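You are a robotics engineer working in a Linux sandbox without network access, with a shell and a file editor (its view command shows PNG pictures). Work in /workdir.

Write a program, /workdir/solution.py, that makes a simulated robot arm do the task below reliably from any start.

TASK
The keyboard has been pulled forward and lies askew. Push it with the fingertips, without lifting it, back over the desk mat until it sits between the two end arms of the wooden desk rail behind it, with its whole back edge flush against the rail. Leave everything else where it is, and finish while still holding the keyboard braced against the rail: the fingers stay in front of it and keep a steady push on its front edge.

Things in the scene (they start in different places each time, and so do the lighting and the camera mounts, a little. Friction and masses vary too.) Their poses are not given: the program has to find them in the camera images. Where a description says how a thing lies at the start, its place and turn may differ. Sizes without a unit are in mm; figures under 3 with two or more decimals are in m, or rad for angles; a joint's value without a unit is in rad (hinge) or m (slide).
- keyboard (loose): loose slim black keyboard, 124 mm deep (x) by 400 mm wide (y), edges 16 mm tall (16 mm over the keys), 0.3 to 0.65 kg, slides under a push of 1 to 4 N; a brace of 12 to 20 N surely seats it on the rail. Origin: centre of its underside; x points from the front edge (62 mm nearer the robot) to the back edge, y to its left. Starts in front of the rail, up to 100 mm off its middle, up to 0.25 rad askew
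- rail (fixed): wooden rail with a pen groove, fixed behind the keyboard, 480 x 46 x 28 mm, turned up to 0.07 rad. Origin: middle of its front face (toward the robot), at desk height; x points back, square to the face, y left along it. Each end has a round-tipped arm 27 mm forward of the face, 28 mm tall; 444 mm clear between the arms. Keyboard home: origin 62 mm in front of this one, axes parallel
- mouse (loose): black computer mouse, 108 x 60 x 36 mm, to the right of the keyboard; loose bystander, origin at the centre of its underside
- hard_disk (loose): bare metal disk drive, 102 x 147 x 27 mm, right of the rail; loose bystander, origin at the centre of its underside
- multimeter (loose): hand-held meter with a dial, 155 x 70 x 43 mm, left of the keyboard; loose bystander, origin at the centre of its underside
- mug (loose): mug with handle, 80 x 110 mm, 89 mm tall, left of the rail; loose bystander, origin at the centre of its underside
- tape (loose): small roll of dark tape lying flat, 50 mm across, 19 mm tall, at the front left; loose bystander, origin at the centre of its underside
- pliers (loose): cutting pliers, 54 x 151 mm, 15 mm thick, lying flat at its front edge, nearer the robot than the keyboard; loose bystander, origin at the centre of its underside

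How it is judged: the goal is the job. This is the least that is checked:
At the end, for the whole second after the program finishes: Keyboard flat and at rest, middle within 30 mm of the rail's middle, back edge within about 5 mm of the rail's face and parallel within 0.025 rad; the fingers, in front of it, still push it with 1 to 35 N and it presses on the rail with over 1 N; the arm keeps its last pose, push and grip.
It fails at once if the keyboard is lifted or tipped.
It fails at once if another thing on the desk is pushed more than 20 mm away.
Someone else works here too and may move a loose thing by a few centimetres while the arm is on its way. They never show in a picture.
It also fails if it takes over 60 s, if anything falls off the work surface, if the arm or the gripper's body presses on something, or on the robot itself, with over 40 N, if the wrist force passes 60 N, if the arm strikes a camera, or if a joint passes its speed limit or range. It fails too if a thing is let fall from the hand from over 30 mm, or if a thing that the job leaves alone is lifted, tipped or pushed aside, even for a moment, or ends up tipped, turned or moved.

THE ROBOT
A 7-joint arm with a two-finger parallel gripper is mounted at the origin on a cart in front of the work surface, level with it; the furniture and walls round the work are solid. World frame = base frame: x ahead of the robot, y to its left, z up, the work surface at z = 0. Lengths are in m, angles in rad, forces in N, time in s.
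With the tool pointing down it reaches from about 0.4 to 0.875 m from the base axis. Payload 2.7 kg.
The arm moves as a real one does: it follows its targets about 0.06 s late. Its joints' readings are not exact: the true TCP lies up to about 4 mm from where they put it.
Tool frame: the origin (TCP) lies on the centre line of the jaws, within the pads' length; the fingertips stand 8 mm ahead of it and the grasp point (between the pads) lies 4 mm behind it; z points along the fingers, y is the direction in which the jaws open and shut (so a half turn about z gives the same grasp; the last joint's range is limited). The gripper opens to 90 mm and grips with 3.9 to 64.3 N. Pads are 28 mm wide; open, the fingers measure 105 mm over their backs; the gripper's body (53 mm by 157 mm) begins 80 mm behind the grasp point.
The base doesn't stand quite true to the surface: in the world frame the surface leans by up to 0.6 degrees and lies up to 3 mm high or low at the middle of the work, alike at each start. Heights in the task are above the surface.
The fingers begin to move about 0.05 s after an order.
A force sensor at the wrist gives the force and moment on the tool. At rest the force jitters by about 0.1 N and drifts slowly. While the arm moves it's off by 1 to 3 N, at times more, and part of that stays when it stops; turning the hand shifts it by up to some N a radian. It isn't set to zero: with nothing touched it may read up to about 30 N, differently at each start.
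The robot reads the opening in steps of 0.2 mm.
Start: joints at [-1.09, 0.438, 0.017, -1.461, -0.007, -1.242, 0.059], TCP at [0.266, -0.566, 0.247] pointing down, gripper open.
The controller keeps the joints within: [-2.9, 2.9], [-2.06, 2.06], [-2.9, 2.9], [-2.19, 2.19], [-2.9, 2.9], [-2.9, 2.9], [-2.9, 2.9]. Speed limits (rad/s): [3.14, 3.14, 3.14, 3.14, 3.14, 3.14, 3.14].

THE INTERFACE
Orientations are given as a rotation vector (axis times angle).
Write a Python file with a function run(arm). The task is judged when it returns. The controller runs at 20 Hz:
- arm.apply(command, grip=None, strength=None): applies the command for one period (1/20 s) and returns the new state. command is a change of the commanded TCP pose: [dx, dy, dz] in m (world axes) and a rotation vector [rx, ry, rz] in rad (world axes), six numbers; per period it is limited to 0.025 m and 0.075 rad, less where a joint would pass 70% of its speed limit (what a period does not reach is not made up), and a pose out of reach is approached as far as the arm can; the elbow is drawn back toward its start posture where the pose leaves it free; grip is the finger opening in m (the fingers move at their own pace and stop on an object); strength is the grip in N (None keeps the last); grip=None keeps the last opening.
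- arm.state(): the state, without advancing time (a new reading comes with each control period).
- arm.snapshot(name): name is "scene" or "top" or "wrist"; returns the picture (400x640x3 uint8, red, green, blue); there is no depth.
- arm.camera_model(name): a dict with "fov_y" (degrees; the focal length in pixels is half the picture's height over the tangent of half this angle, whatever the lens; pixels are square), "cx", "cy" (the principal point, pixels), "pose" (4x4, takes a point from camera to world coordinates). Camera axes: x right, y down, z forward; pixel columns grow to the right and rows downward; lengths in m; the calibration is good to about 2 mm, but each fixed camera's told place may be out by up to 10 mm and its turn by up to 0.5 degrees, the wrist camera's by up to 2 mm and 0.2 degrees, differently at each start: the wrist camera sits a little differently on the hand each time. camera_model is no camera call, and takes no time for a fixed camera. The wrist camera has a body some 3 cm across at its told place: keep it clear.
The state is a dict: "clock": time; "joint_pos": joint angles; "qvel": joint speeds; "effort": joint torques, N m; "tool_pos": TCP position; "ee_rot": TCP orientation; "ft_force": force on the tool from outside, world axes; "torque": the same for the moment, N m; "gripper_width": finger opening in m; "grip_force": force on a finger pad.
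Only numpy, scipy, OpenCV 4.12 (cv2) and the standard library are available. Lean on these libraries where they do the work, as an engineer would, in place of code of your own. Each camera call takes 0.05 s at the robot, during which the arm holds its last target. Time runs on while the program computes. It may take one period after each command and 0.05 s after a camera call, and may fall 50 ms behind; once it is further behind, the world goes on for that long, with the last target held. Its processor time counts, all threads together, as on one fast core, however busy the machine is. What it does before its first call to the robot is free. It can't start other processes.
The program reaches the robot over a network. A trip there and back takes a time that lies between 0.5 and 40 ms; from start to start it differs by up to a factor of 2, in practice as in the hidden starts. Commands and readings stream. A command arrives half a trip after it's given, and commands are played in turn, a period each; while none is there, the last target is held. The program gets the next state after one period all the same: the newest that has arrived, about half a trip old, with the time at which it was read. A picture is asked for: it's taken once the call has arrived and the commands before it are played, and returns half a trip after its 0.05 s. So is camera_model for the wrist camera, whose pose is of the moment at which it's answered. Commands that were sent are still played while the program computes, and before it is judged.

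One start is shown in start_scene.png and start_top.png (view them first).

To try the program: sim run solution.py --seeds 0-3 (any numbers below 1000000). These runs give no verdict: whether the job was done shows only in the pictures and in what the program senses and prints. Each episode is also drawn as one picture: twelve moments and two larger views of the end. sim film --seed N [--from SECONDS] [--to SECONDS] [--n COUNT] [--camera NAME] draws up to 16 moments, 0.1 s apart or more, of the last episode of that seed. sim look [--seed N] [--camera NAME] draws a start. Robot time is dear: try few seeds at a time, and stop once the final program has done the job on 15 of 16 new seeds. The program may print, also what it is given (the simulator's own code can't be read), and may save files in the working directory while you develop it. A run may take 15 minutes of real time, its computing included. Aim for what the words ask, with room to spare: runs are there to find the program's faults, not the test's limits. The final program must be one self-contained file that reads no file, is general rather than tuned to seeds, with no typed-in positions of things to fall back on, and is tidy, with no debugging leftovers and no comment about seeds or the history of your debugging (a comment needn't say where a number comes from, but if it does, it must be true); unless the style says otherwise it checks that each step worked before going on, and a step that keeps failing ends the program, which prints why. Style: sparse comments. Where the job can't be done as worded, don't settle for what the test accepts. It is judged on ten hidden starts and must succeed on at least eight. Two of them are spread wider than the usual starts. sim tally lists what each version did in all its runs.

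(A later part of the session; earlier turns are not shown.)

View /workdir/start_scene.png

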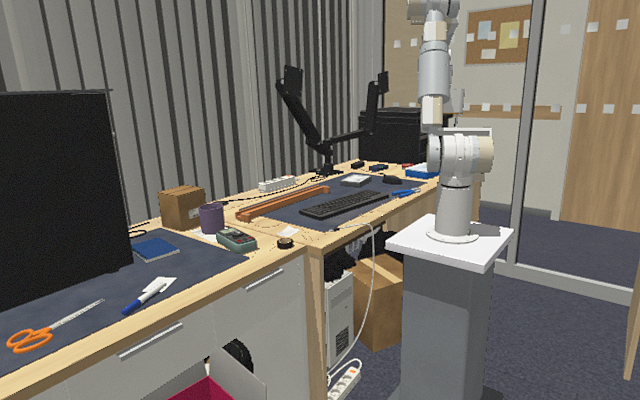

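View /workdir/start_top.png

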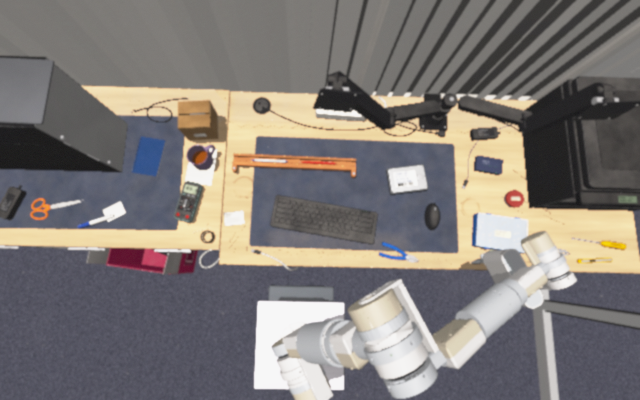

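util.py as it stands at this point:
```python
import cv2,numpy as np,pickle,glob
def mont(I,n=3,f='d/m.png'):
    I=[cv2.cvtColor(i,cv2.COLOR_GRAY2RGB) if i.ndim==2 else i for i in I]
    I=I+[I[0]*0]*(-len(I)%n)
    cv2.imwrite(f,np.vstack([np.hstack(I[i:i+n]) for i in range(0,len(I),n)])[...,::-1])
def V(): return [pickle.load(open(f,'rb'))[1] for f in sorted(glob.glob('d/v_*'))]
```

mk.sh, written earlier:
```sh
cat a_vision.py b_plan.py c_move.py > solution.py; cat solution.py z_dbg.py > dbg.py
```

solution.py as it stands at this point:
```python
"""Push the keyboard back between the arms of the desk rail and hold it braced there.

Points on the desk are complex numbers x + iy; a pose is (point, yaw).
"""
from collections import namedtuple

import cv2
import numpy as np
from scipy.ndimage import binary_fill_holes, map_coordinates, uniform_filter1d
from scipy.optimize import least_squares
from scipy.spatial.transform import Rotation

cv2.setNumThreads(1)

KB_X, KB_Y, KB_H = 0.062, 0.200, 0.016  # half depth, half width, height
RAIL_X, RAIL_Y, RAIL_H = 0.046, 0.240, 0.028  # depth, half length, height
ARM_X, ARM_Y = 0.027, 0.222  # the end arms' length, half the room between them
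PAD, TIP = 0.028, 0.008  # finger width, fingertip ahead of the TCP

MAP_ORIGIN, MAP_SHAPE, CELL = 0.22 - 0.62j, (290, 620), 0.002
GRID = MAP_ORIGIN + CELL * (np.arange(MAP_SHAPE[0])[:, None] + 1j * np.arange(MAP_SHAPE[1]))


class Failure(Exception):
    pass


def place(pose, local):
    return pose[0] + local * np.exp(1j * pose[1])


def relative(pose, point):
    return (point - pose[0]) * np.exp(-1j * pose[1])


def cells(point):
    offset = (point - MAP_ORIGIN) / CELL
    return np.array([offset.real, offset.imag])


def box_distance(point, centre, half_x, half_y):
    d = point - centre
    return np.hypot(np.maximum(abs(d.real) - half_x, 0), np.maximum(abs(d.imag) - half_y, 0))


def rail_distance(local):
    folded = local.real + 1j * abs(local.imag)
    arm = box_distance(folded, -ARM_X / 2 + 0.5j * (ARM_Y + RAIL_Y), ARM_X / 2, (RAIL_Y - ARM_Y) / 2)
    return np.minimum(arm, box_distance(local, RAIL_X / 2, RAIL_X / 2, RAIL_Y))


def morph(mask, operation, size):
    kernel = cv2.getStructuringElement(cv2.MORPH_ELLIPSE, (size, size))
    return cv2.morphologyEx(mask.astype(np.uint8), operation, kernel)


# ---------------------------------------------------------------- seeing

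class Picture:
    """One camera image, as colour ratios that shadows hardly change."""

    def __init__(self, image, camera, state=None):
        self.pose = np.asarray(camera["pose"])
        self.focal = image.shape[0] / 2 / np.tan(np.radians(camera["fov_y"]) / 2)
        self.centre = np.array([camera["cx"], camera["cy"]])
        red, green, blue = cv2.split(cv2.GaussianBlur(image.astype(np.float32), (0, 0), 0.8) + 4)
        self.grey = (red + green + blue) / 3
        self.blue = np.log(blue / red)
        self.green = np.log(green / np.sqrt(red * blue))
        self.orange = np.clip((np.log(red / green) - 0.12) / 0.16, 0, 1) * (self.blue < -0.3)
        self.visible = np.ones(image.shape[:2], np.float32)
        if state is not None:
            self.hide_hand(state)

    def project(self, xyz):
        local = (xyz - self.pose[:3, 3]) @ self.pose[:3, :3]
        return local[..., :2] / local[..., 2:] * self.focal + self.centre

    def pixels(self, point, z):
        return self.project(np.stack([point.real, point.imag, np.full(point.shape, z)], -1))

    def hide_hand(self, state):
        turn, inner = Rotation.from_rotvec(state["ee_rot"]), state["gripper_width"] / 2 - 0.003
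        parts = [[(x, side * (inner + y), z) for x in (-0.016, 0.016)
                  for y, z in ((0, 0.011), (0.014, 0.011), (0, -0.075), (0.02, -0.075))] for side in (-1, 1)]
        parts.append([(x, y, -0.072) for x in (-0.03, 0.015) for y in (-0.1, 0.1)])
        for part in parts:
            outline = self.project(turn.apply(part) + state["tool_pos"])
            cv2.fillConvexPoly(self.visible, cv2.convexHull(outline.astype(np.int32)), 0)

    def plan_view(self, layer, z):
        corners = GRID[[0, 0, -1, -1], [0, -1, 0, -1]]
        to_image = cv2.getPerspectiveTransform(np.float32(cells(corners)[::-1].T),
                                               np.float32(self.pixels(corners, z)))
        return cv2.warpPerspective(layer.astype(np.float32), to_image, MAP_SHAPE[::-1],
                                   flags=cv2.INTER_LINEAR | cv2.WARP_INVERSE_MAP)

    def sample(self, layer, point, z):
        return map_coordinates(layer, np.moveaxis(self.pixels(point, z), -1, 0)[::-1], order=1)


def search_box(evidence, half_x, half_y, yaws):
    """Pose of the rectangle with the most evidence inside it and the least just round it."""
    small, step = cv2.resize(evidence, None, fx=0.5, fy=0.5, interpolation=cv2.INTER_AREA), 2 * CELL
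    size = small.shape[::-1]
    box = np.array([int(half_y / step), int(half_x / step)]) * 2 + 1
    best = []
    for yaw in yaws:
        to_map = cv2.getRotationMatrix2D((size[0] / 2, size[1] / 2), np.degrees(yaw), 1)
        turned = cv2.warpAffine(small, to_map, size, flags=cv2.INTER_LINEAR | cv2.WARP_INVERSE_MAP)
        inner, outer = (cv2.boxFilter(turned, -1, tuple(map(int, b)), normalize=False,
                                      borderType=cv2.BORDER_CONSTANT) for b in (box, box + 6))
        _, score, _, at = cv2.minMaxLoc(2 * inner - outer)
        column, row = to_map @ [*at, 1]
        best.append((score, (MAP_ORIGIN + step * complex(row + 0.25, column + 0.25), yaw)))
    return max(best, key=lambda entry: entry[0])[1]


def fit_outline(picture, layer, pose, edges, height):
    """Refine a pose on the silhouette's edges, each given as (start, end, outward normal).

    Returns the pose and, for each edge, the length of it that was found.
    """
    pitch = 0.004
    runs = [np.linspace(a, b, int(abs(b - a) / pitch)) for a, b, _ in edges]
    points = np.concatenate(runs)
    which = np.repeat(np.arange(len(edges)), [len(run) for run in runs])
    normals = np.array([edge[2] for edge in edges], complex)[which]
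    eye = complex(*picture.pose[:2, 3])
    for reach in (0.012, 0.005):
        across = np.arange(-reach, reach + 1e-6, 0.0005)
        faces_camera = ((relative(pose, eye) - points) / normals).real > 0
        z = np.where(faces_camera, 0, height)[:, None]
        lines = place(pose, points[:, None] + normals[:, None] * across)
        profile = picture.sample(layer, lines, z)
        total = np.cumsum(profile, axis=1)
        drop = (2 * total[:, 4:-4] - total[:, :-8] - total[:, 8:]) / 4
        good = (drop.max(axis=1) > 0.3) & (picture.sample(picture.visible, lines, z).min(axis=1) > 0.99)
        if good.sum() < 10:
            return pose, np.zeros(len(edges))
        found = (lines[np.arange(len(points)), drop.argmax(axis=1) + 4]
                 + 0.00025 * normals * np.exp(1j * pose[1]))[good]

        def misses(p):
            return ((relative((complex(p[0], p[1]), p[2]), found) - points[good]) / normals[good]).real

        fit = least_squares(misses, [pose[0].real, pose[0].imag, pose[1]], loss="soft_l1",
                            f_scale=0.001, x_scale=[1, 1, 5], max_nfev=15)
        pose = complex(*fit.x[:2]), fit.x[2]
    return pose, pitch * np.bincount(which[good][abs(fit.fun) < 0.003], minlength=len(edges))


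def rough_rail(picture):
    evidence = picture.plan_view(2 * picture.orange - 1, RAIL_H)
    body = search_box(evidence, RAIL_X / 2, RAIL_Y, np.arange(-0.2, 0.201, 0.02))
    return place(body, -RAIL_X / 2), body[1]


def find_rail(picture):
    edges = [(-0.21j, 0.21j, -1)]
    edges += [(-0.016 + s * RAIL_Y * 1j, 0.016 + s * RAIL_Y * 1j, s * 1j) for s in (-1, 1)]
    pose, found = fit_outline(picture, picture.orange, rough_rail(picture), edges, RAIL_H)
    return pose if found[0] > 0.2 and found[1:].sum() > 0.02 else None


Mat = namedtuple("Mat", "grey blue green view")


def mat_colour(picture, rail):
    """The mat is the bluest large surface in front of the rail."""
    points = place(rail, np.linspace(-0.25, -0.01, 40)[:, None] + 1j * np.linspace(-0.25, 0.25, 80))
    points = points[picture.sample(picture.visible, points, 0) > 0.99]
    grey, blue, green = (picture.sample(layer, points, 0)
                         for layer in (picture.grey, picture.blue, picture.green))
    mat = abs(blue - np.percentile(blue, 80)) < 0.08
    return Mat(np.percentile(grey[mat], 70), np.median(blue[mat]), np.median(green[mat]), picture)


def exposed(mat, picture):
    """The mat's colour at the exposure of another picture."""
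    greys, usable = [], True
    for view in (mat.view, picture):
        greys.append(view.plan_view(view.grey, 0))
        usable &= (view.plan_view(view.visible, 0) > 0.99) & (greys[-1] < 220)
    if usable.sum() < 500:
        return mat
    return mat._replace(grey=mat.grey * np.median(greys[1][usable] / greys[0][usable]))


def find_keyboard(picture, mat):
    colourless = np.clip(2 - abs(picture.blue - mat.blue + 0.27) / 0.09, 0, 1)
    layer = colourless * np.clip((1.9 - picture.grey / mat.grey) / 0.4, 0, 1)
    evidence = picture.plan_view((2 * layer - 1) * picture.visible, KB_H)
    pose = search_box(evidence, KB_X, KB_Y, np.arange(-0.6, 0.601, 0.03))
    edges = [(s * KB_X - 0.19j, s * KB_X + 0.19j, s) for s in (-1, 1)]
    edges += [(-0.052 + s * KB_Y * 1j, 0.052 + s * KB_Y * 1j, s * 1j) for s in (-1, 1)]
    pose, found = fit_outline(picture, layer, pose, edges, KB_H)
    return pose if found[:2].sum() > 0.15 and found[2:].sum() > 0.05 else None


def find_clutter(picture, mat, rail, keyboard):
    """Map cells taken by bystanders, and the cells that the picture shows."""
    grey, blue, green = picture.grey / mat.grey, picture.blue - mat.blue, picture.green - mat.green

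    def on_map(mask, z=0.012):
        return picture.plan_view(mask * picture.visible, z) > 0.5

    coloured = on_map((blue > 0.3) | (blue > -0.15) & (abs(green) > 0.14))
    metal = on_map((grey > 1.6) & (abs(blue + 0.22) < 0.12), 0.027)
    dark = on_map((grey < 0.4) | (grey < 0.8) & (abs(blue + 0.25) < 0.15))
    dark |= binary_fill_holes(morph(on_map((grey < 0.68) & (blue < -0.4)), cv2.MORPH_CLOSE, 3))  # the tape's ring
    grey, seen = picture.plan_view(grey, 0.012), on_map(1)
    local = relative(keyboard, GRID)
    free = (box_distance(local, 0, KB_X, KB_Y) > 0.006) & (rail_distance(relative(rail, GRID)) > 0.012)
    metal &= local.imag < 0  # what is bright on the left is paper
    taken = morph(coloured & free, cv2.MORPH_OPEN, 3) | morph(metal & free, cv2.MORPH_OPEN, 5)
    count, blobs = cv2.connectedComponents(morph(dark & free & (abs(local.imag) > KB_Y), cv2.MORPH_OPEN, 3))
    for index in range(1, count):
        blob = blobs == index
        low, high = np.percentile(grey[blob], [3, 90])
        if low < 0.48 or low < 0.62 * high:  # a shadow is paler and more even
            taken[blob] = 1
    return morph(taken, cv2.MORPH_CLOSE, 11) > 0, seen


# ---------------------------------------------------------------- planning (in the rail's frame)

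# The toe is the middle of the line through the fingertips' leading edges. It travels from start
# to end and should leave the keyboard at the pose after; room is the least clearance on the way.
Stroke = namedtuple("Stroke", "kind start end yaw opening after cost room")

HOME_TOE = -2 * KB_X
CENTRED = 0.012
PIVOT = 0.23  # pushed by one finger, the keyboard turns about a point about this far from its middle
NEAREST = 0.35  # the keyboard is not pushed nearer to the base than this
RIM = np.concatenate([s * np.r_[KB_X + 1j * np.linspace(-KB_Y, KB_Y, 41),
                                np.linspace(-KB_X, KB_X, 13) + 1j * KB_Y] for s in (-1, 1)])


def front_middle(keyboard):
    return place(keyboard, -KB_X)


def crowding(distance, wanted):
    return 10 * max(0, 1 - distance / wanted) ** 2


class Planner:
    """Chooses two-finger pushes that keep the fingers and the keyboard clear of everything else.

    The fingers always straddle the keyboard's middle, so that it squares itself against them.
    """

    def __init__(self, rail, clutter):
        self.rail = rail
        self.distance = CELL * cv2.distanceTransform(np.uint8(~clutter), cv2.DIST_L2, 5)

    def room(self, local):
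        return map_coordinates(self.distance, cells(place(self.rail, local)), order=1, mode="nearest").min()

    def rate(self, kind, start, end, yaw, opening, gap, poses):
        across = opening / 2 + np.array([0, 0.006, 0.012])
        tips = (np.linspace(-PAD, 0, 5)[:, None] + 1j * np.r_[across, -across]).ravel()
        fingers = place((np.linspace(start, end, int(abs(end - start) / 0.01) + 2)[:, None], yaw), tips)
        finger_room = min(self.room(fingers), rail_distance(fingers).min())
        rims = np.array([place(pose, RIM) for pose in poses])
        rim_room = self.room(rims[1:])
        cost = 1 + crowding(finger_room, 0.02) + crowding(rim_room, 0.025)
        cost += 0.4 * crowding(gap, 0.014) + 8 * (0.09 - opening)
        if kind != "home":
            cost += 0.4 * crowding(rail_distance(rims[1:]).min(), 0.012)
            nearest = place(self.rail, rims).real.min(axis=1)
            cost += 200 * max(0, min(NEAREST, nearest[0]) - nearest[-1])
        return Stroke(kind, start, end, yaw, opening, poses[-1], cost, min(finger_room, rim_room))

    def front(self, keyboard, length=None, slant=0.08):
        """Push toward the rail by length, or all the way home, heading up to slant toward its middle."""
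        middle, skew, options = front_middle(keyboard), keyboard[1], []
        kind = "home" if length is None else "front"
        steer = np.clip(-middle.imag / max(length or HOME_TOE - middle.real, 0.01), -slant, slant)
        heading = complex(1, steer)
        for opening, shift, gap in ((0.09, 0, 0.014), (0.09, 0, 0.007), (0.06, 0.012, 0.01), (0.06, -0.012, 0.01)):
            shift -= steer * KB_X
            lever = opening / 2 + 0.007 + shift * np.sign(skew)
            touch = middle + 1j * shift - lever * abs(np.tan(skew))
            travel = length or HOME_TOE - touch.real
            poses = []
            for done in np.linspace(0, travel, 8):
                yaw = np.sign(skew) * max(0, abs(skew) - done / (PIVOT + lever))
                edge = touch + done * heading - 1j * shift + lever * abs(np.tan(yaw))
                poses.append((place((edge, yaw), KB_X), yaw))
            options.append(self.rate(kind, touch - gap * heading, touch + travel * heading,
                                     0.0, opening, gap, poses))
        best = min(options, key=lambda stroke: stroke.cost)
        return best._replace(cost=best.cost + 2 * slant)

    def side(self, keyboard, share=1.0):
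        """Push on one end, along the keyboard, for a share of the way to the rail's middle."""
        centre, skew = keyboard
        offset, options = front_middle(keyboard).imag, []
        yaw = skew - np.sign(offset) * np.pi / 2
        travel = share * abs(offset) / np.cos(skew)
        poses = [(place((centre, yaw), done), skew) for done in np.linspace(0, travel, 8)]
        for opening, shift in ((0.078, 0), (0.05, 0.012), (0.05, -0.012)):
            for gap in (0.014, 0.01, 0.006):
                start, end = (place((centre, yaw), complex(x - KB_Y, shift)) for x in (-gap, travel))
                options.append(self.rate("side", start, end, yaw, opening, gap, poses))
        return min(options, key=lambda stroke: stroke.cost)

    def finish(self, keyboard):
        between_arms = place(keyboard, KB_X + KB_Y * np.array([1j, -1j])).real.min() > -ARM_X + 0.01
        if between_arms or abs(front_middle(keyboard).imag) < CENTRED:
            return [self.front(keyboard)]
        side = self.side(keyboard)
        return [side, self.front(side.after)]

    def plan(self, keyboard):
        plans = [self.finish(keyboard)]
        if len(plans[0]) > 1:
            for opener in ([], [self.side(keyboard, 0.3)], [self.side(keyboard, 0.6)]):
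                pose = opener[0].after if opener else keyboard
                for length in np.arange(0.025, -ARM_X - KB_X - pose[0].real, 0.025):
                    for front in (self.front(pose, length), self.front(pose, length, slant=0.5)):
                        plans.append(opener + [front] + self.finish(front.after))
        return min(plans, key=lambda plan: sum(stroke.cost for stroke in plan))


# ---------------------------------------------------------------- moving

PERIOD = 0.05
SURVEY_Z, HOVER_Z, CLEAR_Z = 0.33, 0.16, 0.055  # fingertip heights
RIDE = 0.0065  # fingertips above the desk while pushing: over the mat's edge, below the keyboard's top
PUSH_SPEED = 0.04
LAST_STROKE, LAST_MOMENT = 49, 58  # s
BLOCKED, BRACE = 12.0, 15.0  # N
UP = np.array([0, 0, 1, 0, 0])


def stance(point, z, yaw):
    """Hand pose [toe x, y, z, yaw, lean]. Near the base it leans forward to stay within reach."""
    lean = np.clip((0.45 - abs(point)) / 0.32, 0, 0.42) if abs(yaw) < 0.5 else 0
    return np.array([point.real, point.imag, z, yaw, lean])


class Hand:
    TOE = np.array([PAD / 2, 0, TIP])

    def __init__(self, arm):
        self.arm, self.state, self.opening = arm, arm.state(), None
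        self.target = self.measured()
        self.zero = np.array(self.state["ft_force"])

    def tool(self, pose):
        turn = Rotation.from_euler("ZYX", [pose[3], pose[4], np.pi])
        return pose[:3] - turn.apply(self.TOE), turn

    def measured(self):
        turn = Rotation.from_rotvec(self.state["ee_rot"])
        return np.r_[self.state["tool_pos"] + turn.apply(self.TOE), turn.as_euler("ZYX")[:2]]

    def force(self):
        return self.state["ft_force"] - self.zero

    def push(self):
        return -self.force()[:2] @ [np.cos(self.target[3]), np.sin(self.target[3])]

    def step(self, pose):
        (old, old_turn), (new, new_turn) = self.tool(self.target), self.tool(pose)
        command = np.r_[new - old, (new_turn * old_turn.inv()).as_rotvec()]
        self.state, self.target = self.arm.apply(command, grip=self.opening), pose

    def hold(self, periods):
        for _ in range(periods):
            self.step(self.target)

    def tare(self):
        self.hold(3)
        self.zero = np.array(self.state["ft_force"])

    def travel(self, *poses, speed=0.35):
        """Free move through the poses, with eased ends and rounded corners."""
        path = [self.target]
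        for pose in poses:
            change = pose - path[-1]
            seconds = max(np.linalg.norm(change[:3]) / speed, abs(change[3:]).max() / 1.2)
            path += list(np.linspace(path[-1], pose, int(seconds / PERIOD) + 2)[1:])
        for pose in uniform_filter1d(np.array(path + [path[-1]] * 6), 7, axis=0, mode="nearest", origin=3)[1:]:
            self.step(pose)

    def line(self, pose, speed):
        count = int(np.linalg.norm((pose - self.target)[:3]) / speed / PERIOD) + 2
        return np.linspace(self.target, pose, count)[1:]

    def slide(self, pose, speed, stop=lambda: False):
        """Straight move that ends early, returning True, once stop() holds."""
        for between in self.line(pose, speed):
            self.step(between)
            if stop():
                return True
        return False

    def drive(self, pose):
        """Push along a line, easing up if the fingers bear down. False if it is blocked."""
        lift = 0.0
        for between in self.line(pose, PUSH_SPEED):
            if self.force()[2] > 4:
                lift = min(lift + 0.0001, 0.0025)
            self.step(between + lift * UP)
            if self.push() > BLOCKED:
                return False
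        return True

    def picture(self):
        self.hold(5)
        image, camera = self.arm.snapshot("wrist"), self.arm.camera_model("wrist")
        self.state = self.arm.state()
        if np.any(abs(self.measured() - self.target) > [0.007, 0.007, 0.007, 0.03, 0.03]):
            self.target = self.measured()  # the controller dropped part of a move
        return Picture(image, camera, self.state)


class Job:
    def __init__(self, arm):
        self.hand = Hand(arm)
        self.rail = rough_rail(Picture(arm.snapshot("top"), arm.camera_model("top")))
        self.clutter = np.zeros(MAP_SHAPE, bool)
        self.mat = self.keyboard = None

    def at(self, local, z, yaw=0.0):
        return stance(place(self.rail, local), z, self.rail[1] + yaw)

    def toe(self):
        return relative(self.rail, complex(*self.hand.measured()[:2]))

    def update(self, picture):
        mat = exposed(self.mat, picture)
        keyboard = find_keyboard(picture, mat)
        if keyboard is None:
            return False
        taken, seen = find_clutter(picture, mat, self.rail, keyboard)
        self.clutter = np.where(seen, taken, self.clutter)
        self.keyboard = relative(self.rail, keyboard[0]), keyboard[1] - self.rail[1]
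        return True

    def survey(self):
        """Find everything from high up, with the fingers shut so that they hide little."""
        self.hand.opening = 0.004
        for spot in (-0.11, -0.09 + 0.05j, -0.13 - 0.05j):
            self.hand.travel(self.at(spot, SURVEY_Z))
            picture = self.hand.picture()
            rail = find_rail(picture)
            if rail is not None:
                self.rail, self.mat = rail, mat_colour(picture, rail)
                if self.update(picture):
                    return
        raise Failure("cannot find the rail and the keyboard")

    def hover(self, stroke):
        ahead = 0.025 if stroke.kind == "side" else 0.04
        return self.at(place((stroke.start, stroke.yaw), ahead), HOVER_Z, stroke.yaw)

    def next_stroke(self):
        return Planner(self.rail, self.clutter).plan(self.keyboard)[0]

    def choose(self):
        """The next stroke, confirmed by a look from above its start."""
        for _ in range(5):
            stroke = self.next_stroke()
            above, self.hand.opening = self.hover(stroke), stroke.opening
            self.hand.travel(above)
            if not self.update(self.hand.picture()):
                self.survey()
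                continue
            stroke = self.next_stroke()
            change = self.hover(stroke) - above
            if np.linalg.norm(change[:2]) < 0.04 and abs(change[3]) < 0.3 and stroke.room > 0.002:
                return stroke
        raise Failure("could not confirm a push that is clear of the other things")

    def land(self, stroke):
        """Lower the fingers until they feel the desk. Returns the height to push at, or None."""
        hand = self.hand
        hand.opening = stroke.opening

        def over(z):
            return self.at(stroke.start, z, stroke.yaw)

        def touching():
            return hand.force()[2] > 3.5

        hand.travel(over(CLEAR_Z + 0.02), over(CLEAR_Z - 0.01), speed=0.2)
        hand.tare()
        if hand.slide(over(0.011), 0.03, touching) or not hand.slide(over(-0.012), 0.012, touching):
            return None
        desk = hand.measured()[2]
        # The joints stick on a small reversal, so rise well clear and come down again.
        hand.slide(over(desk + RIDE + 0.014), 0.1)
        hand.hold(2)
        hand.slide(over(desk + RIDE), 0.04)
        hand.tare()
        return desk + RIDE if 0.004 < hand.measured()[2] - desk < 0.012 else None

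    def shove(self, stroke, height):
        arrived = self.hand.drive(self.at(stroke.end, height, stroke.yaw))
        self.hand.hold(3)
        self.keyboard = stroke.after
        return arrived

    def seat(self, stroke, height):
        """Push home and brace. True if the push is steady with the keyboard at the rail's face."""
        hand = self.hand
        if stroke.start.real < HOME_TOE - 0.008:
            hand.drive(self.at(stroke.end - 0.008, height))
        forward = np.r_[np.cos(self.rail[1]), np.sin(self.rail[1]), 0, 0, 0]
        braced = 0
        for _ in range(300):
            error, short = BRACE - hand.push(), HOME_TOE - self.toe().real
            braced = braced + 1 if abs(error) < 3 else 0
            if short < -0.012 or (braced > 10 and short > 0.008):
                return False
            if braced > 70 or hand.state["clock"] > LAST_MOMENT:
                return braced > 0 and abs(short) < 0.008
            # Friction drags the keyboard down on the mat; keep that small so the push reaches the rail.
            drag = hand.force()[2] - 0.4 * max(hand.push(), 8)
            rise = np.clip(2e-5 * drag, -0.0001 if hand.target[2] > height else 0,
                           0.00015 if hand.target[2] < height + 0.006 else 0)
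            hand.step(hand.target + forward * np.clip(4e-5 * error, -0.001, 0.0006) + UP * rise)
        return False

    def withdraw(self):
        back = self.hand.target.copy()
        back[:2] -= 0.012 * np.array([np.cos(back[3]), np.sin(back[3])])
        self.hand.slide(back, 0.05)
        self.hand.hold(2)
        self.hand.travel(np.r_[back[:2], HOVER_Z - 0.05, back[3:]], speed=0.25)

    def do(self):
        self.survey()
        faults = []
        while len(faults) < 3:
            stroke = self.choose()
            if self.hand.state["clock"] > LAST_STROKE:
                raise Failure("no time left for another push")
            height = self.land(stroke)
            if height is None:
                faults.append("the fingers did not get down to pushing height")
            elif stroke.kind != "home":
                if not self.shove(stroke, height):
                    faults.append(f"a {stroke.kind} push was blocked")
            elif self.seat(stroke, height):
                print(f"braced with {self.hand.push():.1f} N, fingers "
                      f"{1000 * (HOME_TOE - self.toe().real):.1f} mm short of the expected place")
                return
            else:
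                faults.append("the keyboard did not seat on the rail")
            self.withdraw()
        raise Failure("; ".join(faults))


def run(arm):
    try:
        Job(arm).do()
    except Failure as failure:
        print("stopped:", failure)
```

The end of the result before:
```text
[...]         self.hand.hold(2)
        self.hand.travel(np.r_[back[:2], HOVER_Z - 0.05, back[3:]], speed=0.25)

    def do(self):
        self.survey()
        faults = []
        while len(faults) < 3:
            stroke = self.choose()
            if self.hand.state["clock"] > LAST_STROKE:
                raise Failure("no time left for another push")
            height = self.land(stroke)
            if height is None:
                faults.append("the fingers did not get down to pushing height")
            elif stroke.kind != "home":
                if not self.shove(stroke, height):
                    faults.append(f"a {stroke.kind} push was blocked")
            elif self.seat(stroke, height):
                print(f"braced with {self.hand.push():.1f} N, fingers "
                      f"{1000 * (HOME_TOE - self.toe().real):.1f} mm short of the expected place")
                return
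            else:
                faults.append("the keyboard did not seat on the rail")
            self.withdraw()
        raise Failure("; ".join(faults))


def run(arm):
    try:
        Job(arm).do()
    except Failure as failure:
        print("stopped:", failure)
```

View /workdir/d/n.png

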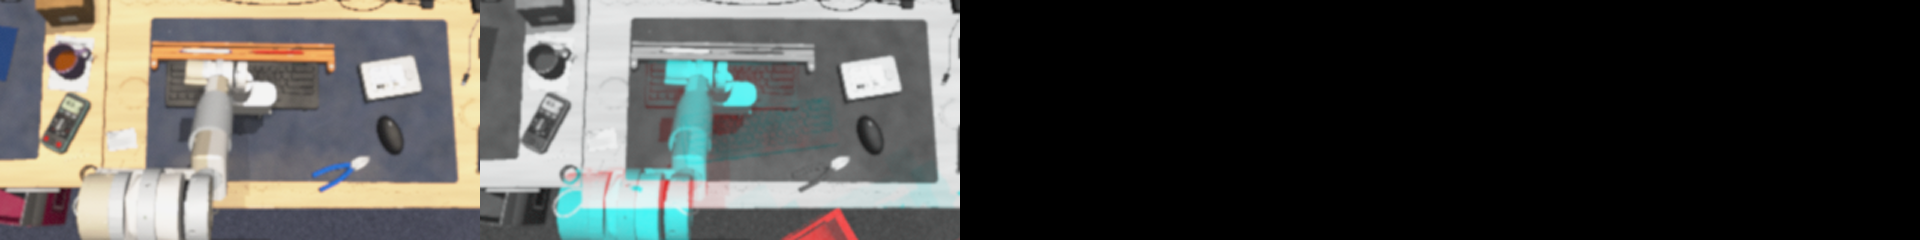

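```bash
cd /workdir; python3 - <<'E'
s=open('c_move.py').read()
s=s.replace("short > 0.008","short > SEATED").replace("abs(short) < 0.008","abs(short) < SEATED").replace("PUSH_SPEED = 0.04\n","PUSH_SPEED = 0.04\nSEATED = 0.01  # on an arm's tip the keyboard stops the fingers well short of this\n")
open('c_move.py','w').write(s)
E
sh mk.sh; cat > ends.py <<'E'
import re,cv2,sys,numpy as np
from util import mont
I=[]
for s,f in re.findall(r'seed (\d+) drawn, picture: (\S+)',open('d/out').read()):
    a=cv2.imread(f)[...,::-1];c=cv2.resize(a[815:985,760:1130],None,fx=2.5,fy=2.5,interpolation=cv2.INTER_CUBIC).copy()
    cv2.putText(c,s,(10,30),0,1,(255,0,0),2);I.append(c)
mont(I,2)
E
sim run solution.py --seeds 100-107 | tee d/out | grep -v drawn; python3 ends.py
```

View /workdir/d/m.png

```text
seed 100: ran (27.69 s, 0.34 s of it while the program computed)
  peaks (forces smoothed over 0.04 s; joint_speed as a share of its limit): {'wrist_N': 16.29, 'joint_speed': 0.51}
  printed:
    braced with 14.8 N, fingers 0.2 mm short of the expected place
seed 101: ran (26.99 s, 0.35 s of it while the program computed)
  peaks (forces smoothed over 0.04 s; joint_speed as a share of its limit): {'wrist_N': 15.92, 'joint_speed': 0.47}
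  printed:
    braced with 14.8 N, fingers 0.6 mm short of the expected place
seed 102: ran (30.27 s, 0.36 s of it while the program computed)
  peaks (forces smoothed over 0.04 s; joint_speed as a share of its limit): {'wrist_N': 19.19, 'joint_speed': 0.51}; upsets: ['keyboard was moved 26 mm at 3.8 s']
  printed:
    braced with 16.3 N, fingers 1.8 mm short of the expected place
seed 103: ran (25.53 s, 0.29 s of it while the program computed)
  peaks (forces smoothed over 0.04 s; joint_speed as a share of its limit): {'wrist_N': 16.47, 'joint_speed': 0.47}; upsets: ['keyboard was moved 18 mm at 3.5 s']
  printed:
    braced with 15.2 N, fingers 0.7 mm short of the expected place
seed 104: ran (30.52 s, 0.3 s of it while the program computed)
  peaks (forces smoothed over 0.04 s; joint_speed as a share of its limit): {'wrist_N': 20.06, 'joint_speed': 0.5}
  printed:
    braced with 15.1 N, fingers 0.7 mm short of the expected place
seed 105: ran (26.11 s, 0.51 s of it while the program computed)
  peaks (forces smoothed over 0.04 s; joint_speed as a share of its limit): {'wrist_N': 16.74, 'joint_speed': 0.25}; upsets: ['keyboard was moved 29 mm at 3.3 s']
  printed:
    braced with 14.9 N, fingers 1.8 mm short of the expected place
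seed 106: ran (25.64 s, 0.28 s of it while the program computed)
  peaks (forces smoothed over 0.04 s; joint_speed as a share of its limit): {'wrist_N': 15.99, 'joint_speed': 0.47}
  printed:
    braced with 14.8 N, fingers 1.9 mm short of the expected place
seed 107: ran (32.14 s, 0.37 s of it while the program computed)
  peaks (forces smoothed over 0.04 s; joint_speed as a share of its limit): {'wrist_N': 19.47, 'joint_speed': 0.48}
  printed:
    braced with 15.0 N, fingers 2.2 mm short of the expected place
8 run
```

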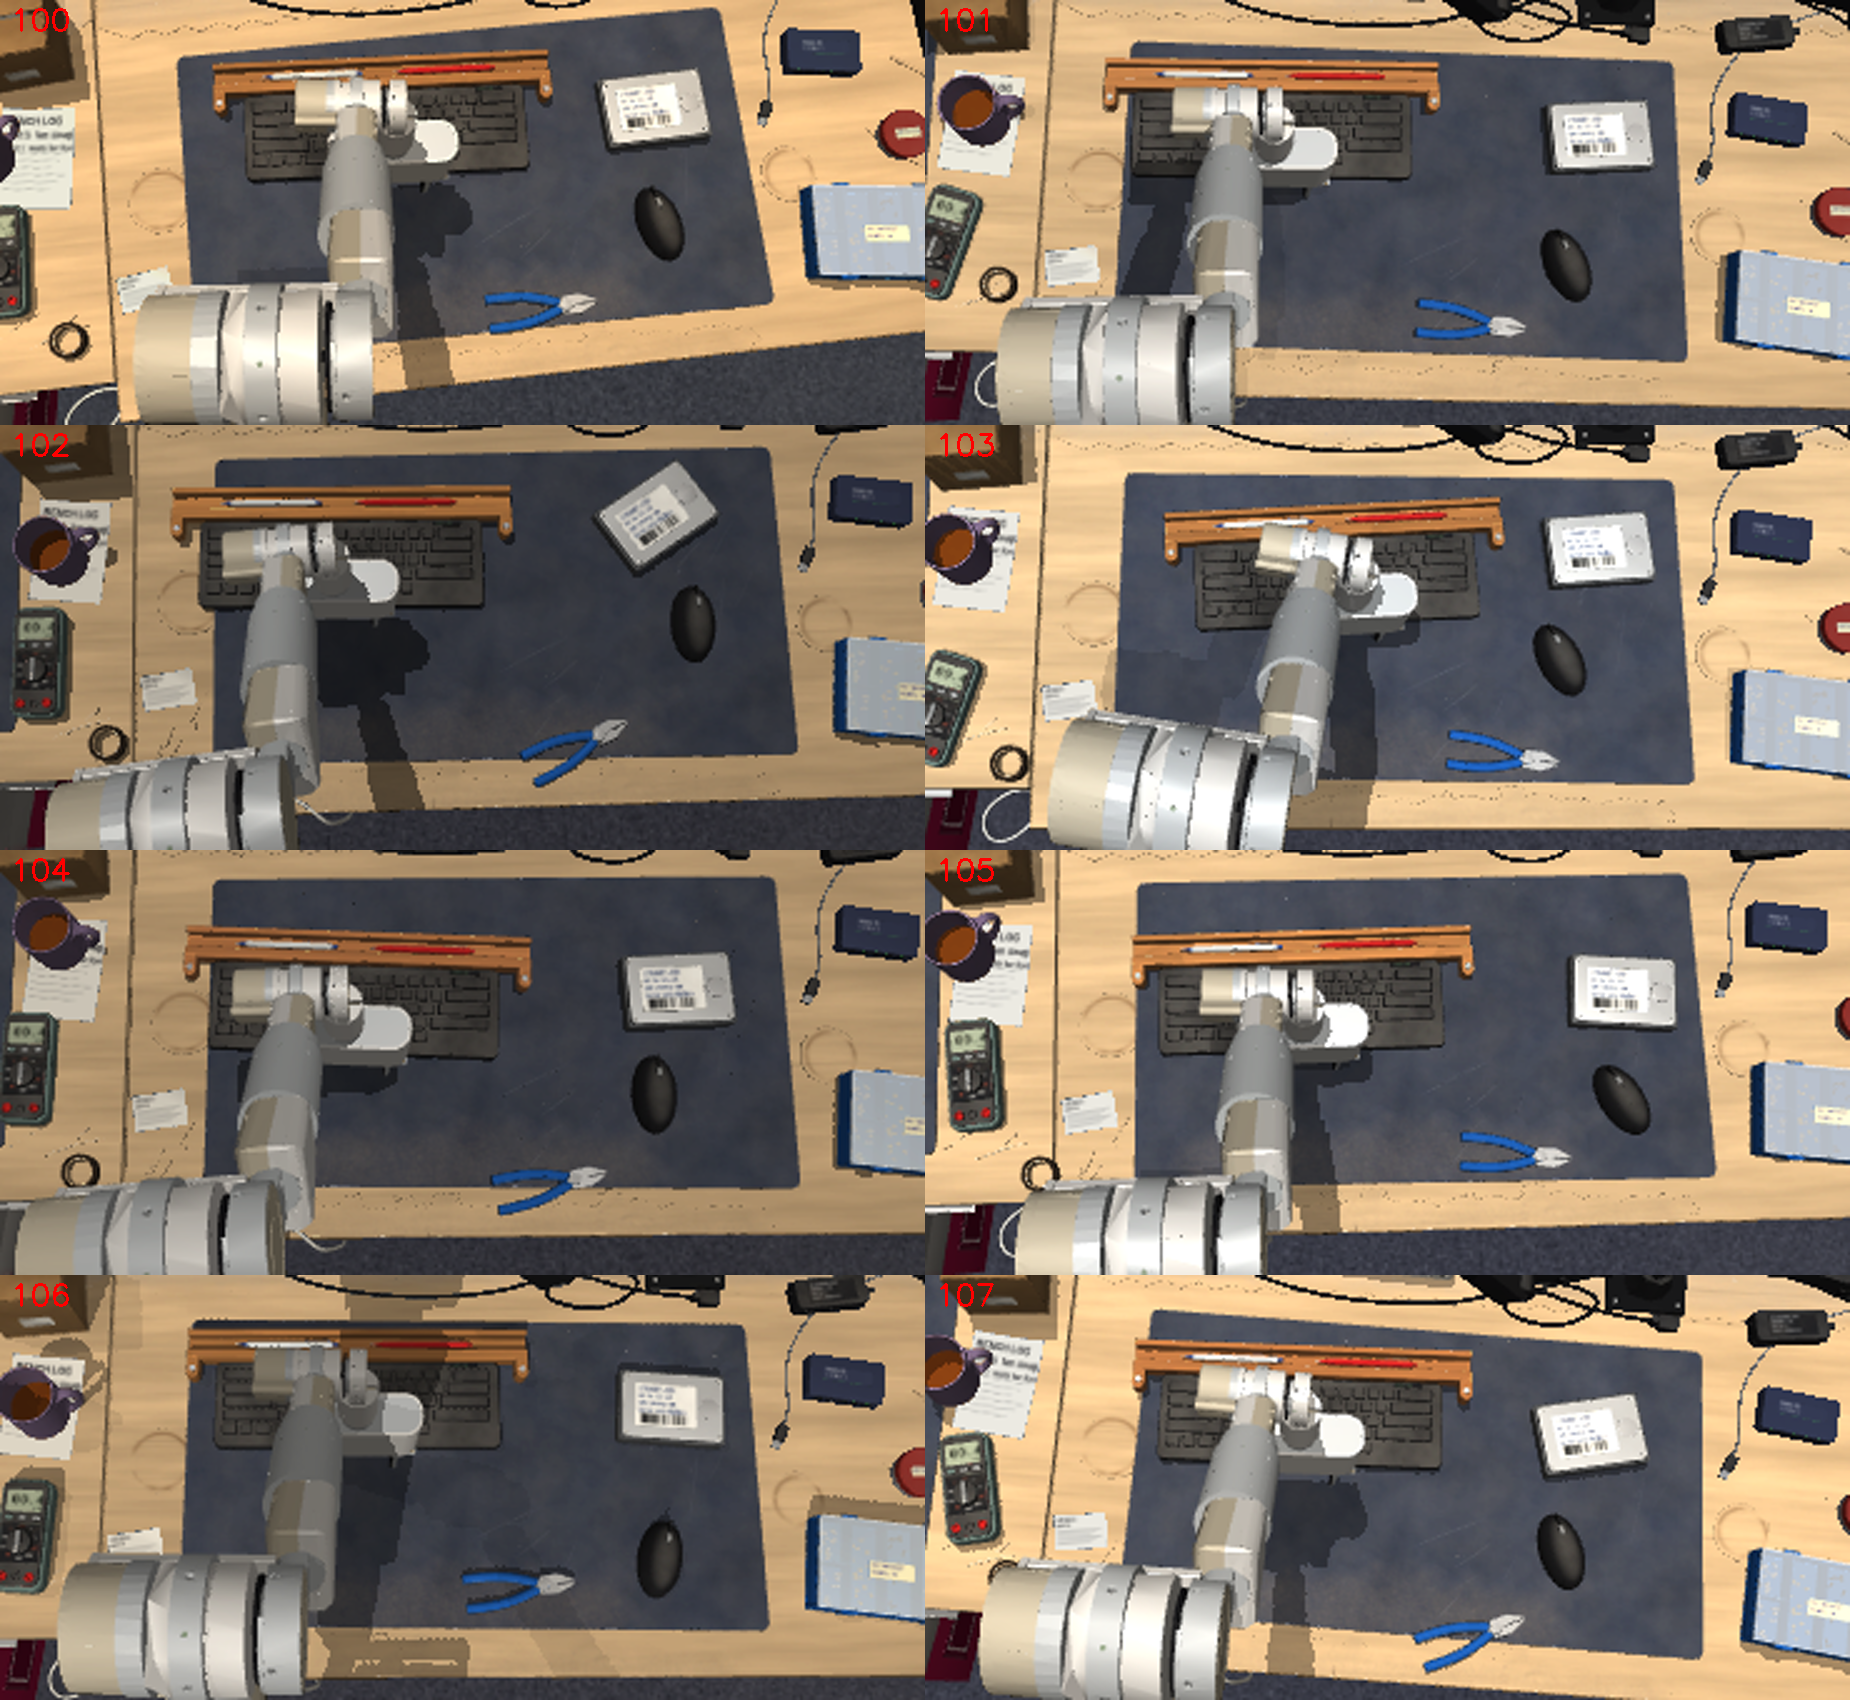

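```bash
cd /workdir; sim run solution.py --seeds 108-115 | tee d/out | grep -v drawn; python3 ends.py; sim film --seed 100 --camera top --n 2
```

View /workdir/d/m.png

```text
seed 108: ran (32.73 s, 0.37 s of it while the program computed)
  peaks (forces smoothed over 0.04 s; joint_speed as a share of its limit): {'wrist_N': 19.41, 'joint_speed': 0.48}; upsets: ['keyboard was moved 27 mm at 3.6 s']
  printed:
    braced with 14.9 N, fingers 0.5 mm short of the expected place
seed 109: ran (32.15 s, 0.41 s of it while the program computed)
  peaks (forces smoothed over 0.04 s; joint_speed as a share of its limit): {'wrist_N': 20.59, 'joint_speed': 0.52}
  printed:
    braced with 14.9 N, fingers 3.0 mm short of the expected place
seed 110: ran (30.37 s, 0.72 s of it while the program computed)
  peaks (forces smoothed over 0.04 s; joint_speed as a share of its limit): {'wrist_N': 16.15, 'joint_speed': 0.5}
  printed:
    braced with 14.8 N, fingers 1.4 mm short of the expected place
seed 111: ran (33.77 s, 0.28 s of it while the program computed)
  peaks (forces smoothed over 0.04 s; joint_speed as a share of its limit): {'wrist_N': 19.99, 'joint_speed': 0.5}
  printed:
    braced with 15.0 N, fingers 1.3 mm short of the expected place
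seed 112: ran (30.82 s, 0.38 s of it while the program computed)
  peaks (forces smoothed over 0.04 s; joint_speed as a share of its limit): {'wrist_N': 21.32, 'joint_speed': 0.52}
  printed:
    braced with 15.5 N, fingers 2.2 mm short of the expected place
seed 113: ran (39.52 s, 0.58 s of it while the program computed)
  peaks (forces smoothed over 0.04 s; joint_speed as a share of its limit): {'wrist_N': 18.8, 'joint_speed': 0.5}
  printed:
    braced with 15.9 N, fingers 3.6 mm short of the expected place
seed 114: ran (30.39 s, 0.31 s of it while the program computed)
  peaks (forces smoothed over 0.04 s; joint_speed as a share of its limit): {'wrist_N': 16.31, 'joint_speed': 0.54}
  printed:
    braced with 14.8 N, fingers 1.5 mm short of the expected place
seed 115: ran (17.0 s, 0.13 s of it while the program computed)
  peaks (forces smoothed over 0.04 s; joint_speed as a share of its limit): {'wrist_N': 16.47, 'joint_speed': 0.25}
  printed:
    braced with 15.1 N, fingers 3.3 mm short of the expected place
8 run
picture: /workdir/pics/part_1_100.png
```

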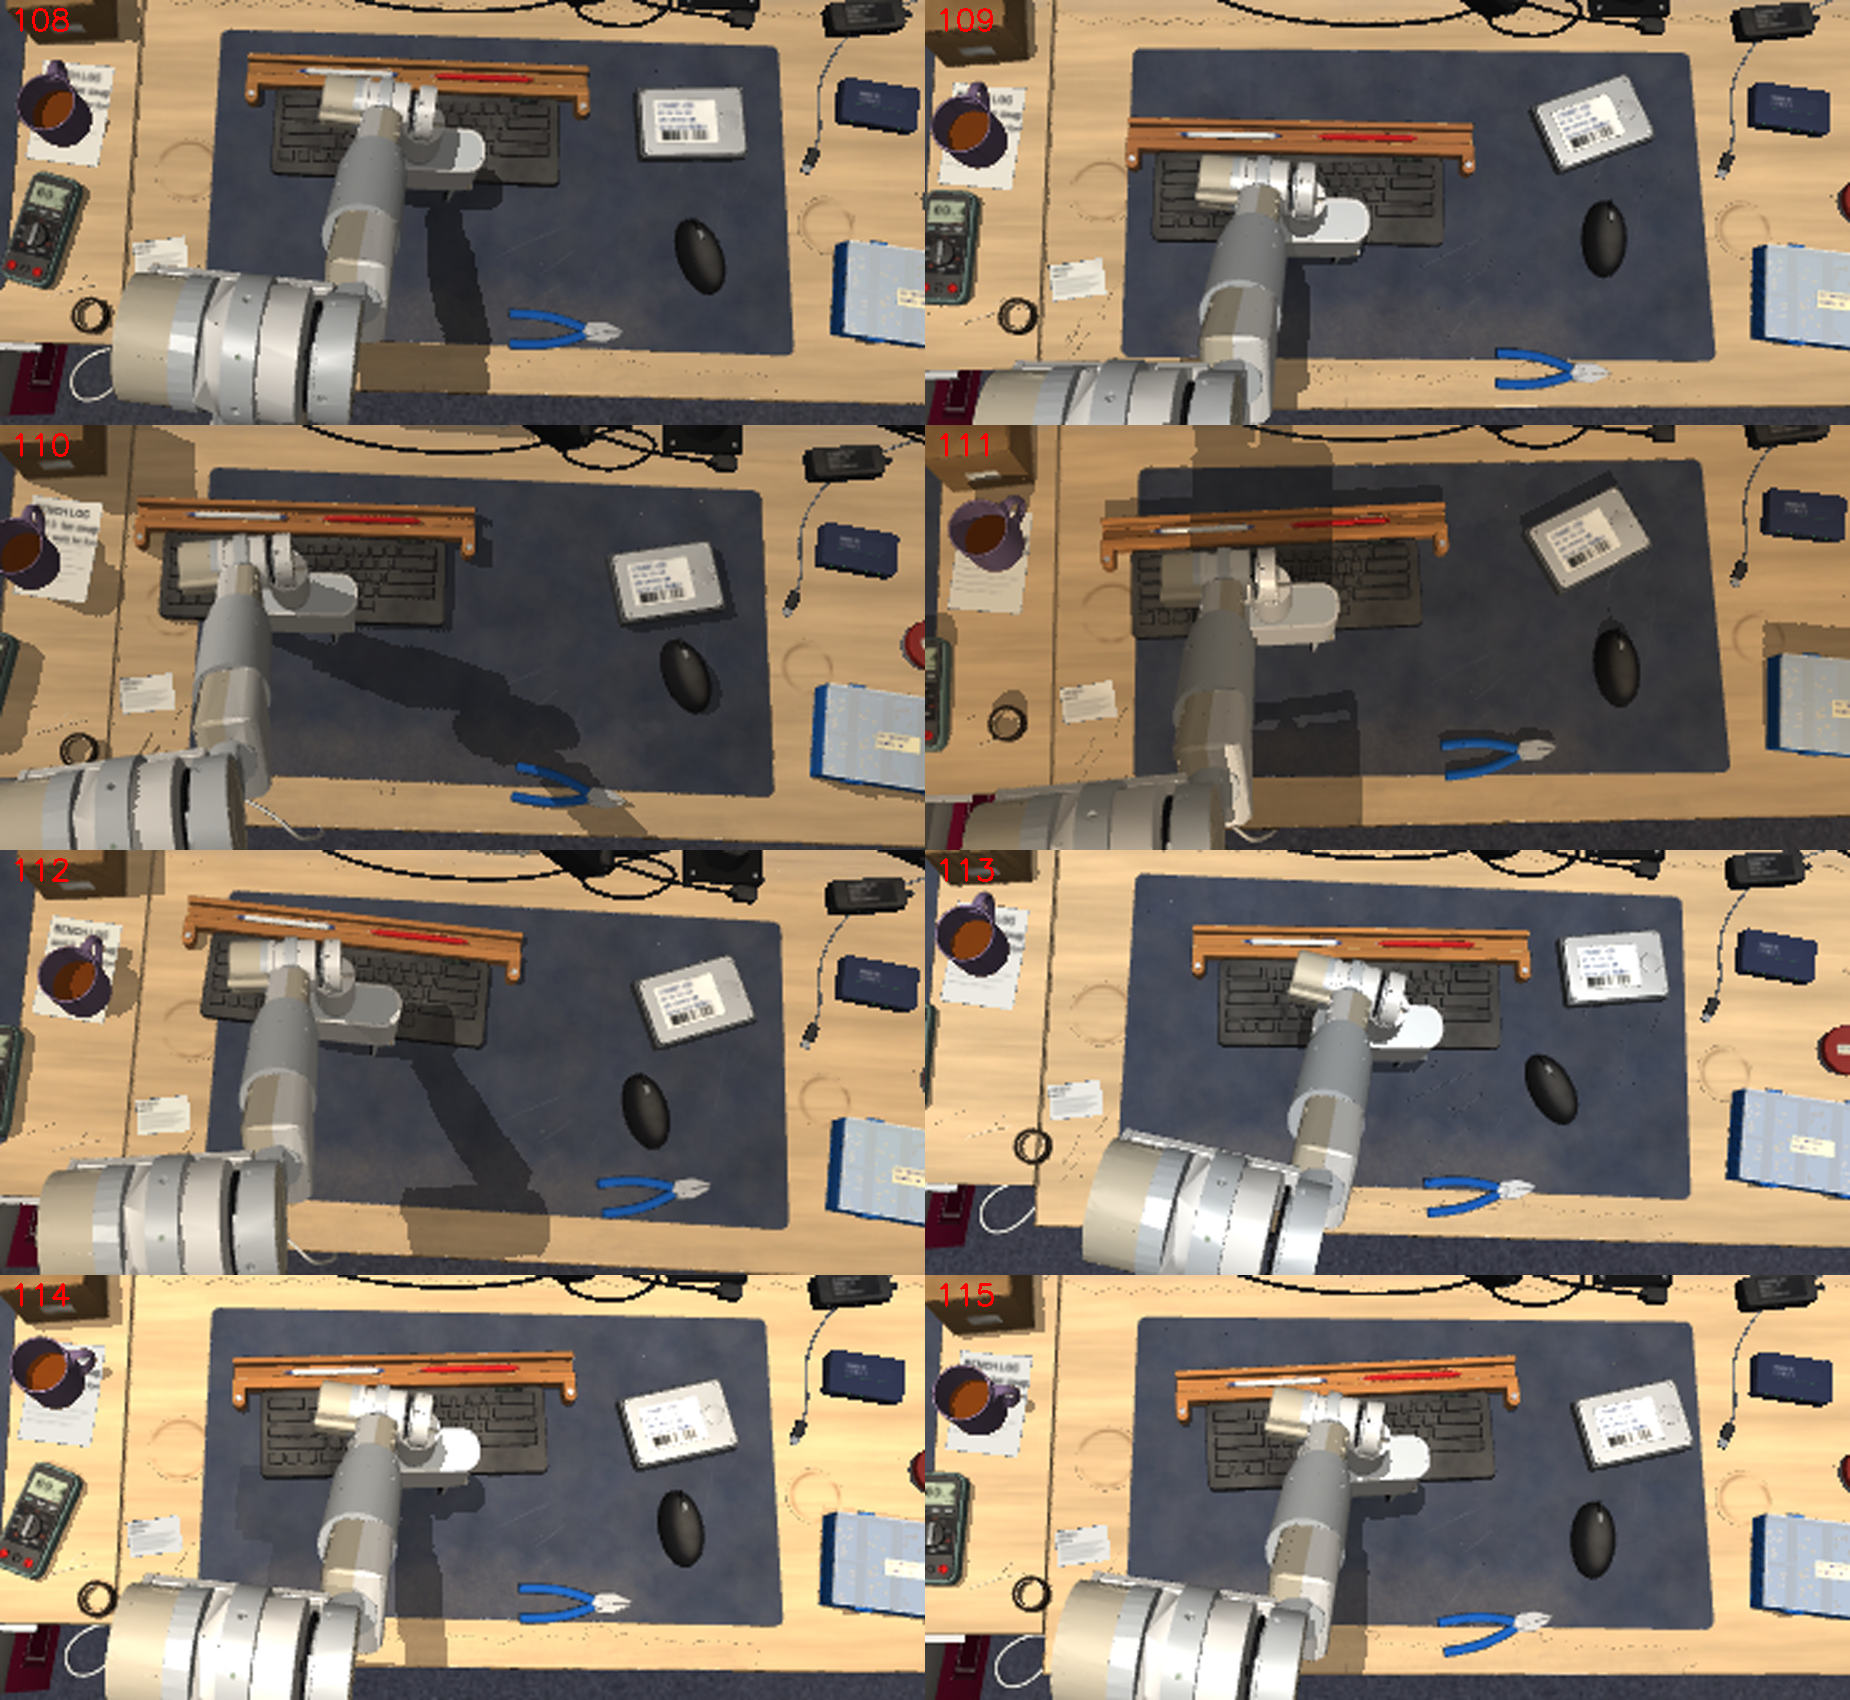

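```bash
cd /workdir; for s in $(seq 100 115); do sim film --seed $s --camera top --n 2; done > d/f.txt; python3 -c "
import cv2,numpy as np
from util import mont
I=[]
for l in open('d/f.txt'):
    a=cv2.imread(l.split()[-1],0);w=a.shape[1]//2
    if not I: print(a.shape)
    x,y=a[:,:w],a[:,w:2*w];h=a.shape[0]
    c=np.dstack([x,y,y])[int(h*.27):int(h*.72),int(w*.22):int(w*.8)]
    I.append(cv2.resize(c,(480,280),interpolation=cv2.INTER_CUBIC))
mont(I,4)"; sim tally | tail -12; cmp solution.py <(cat a_vision.py b_plan.py c_move.py)
```

View /workdir/d/m.png

```text
(450, 1200)
version 1, probe.py: 1 runs, on seeds 0; peak wrist force 0 N, highest fall 0 mm, largest shift of a thing to be left alone 0 mm
version 2, probe.py: 1 runs, on seeds 0; peak wrist force 2 N, highest fall 0 mm, largest shift of a thing to be left alone 0 mm
version 3, probe.py: 8 runs, on seeds 10,14,16-17,20,23-24,28; peak wrist force 1 N, highest fall 0 mm, largest shift of a thing to be left alone 0 mm
version 4, dbg.py: 1 runs, on seeds 24; peak wrist force 6 N, highest fall 0 mm, largest shift of a thing to be left alone 0 mm
version 5, dbg.py: 2 runs, on seeds 10,24; peak wrist force 30 N, highest fall 0 mm, largest shift of a thing to be left alone 0 mm
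version 6, x.py: 1 runs, on seeds 24; peak wrist force 27 N, highest fall 0 mm, largest shift of a thing to be left alone 0 mm
version 7, dbg.py: 4 runs, on seeds 16,20,24,28; peak wrist force 30 N, highest fall 0 mm, largest shift of a thing to be left alone 0 mm
version 8, dbg.py: 2 runs, on seeds 19,23; peak wrist force 17 N, highest fall 0 mm, largest shift of a thing to be left alone 0 mm
version 9, x.py: 1 runs, on seeds 19; peak wrist force 22 N, highest fall 0 mm, largest shift of a thing to be left alone 0 mm
version 10, dbg.py: 1 runs, on seeds 16; peak wrist force 20 N, highest fall 0 mm, largest shift of a thing to be left alone 0 mm
version 11, x.py: 1 runs, on seeds 16; peak wrist force 21 N, highest fall 0 mm, largest shift of a thing to be left alone 0 mm
version 12, solution.py as it stands: 16 runs, on seeds 100-115; peak wrist force 21 N, highest fall 0 mm, largest shift of a thing to be left alone 0 mm
```

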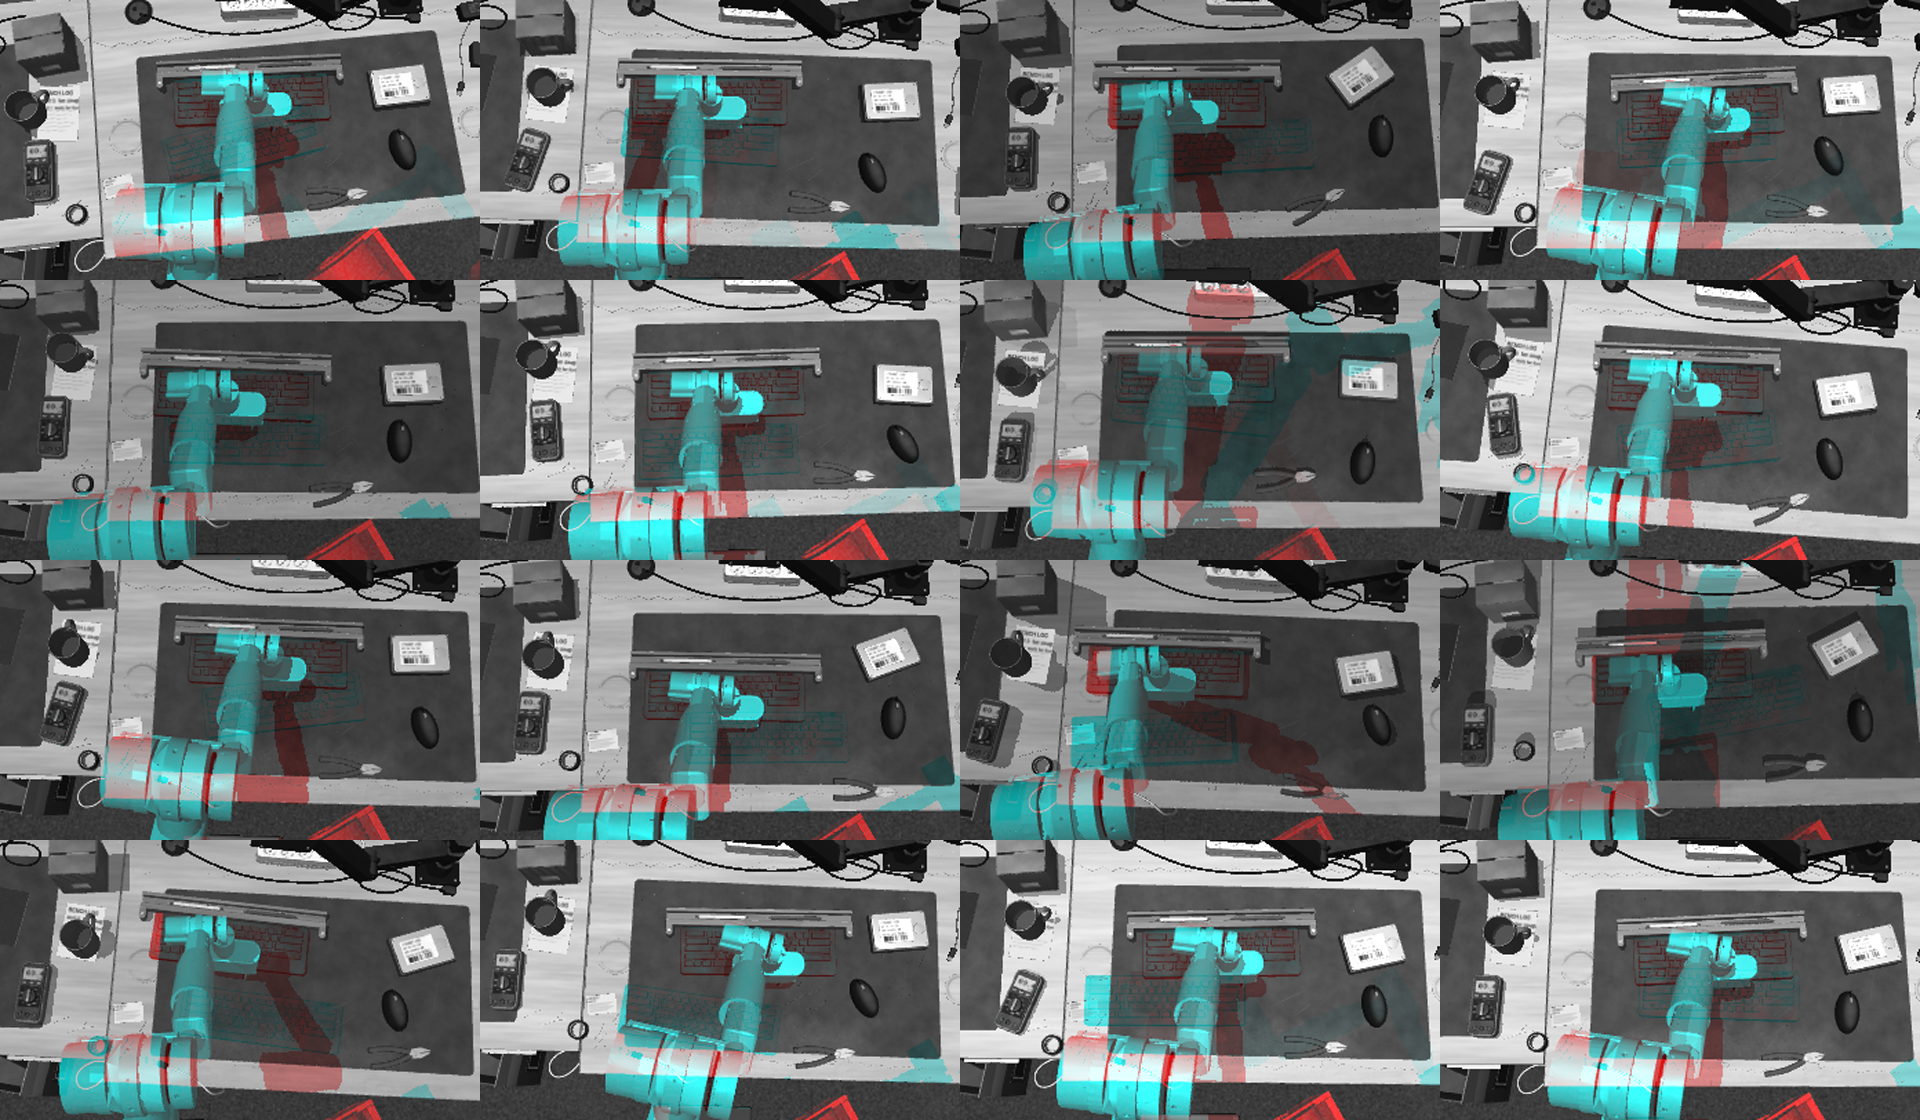

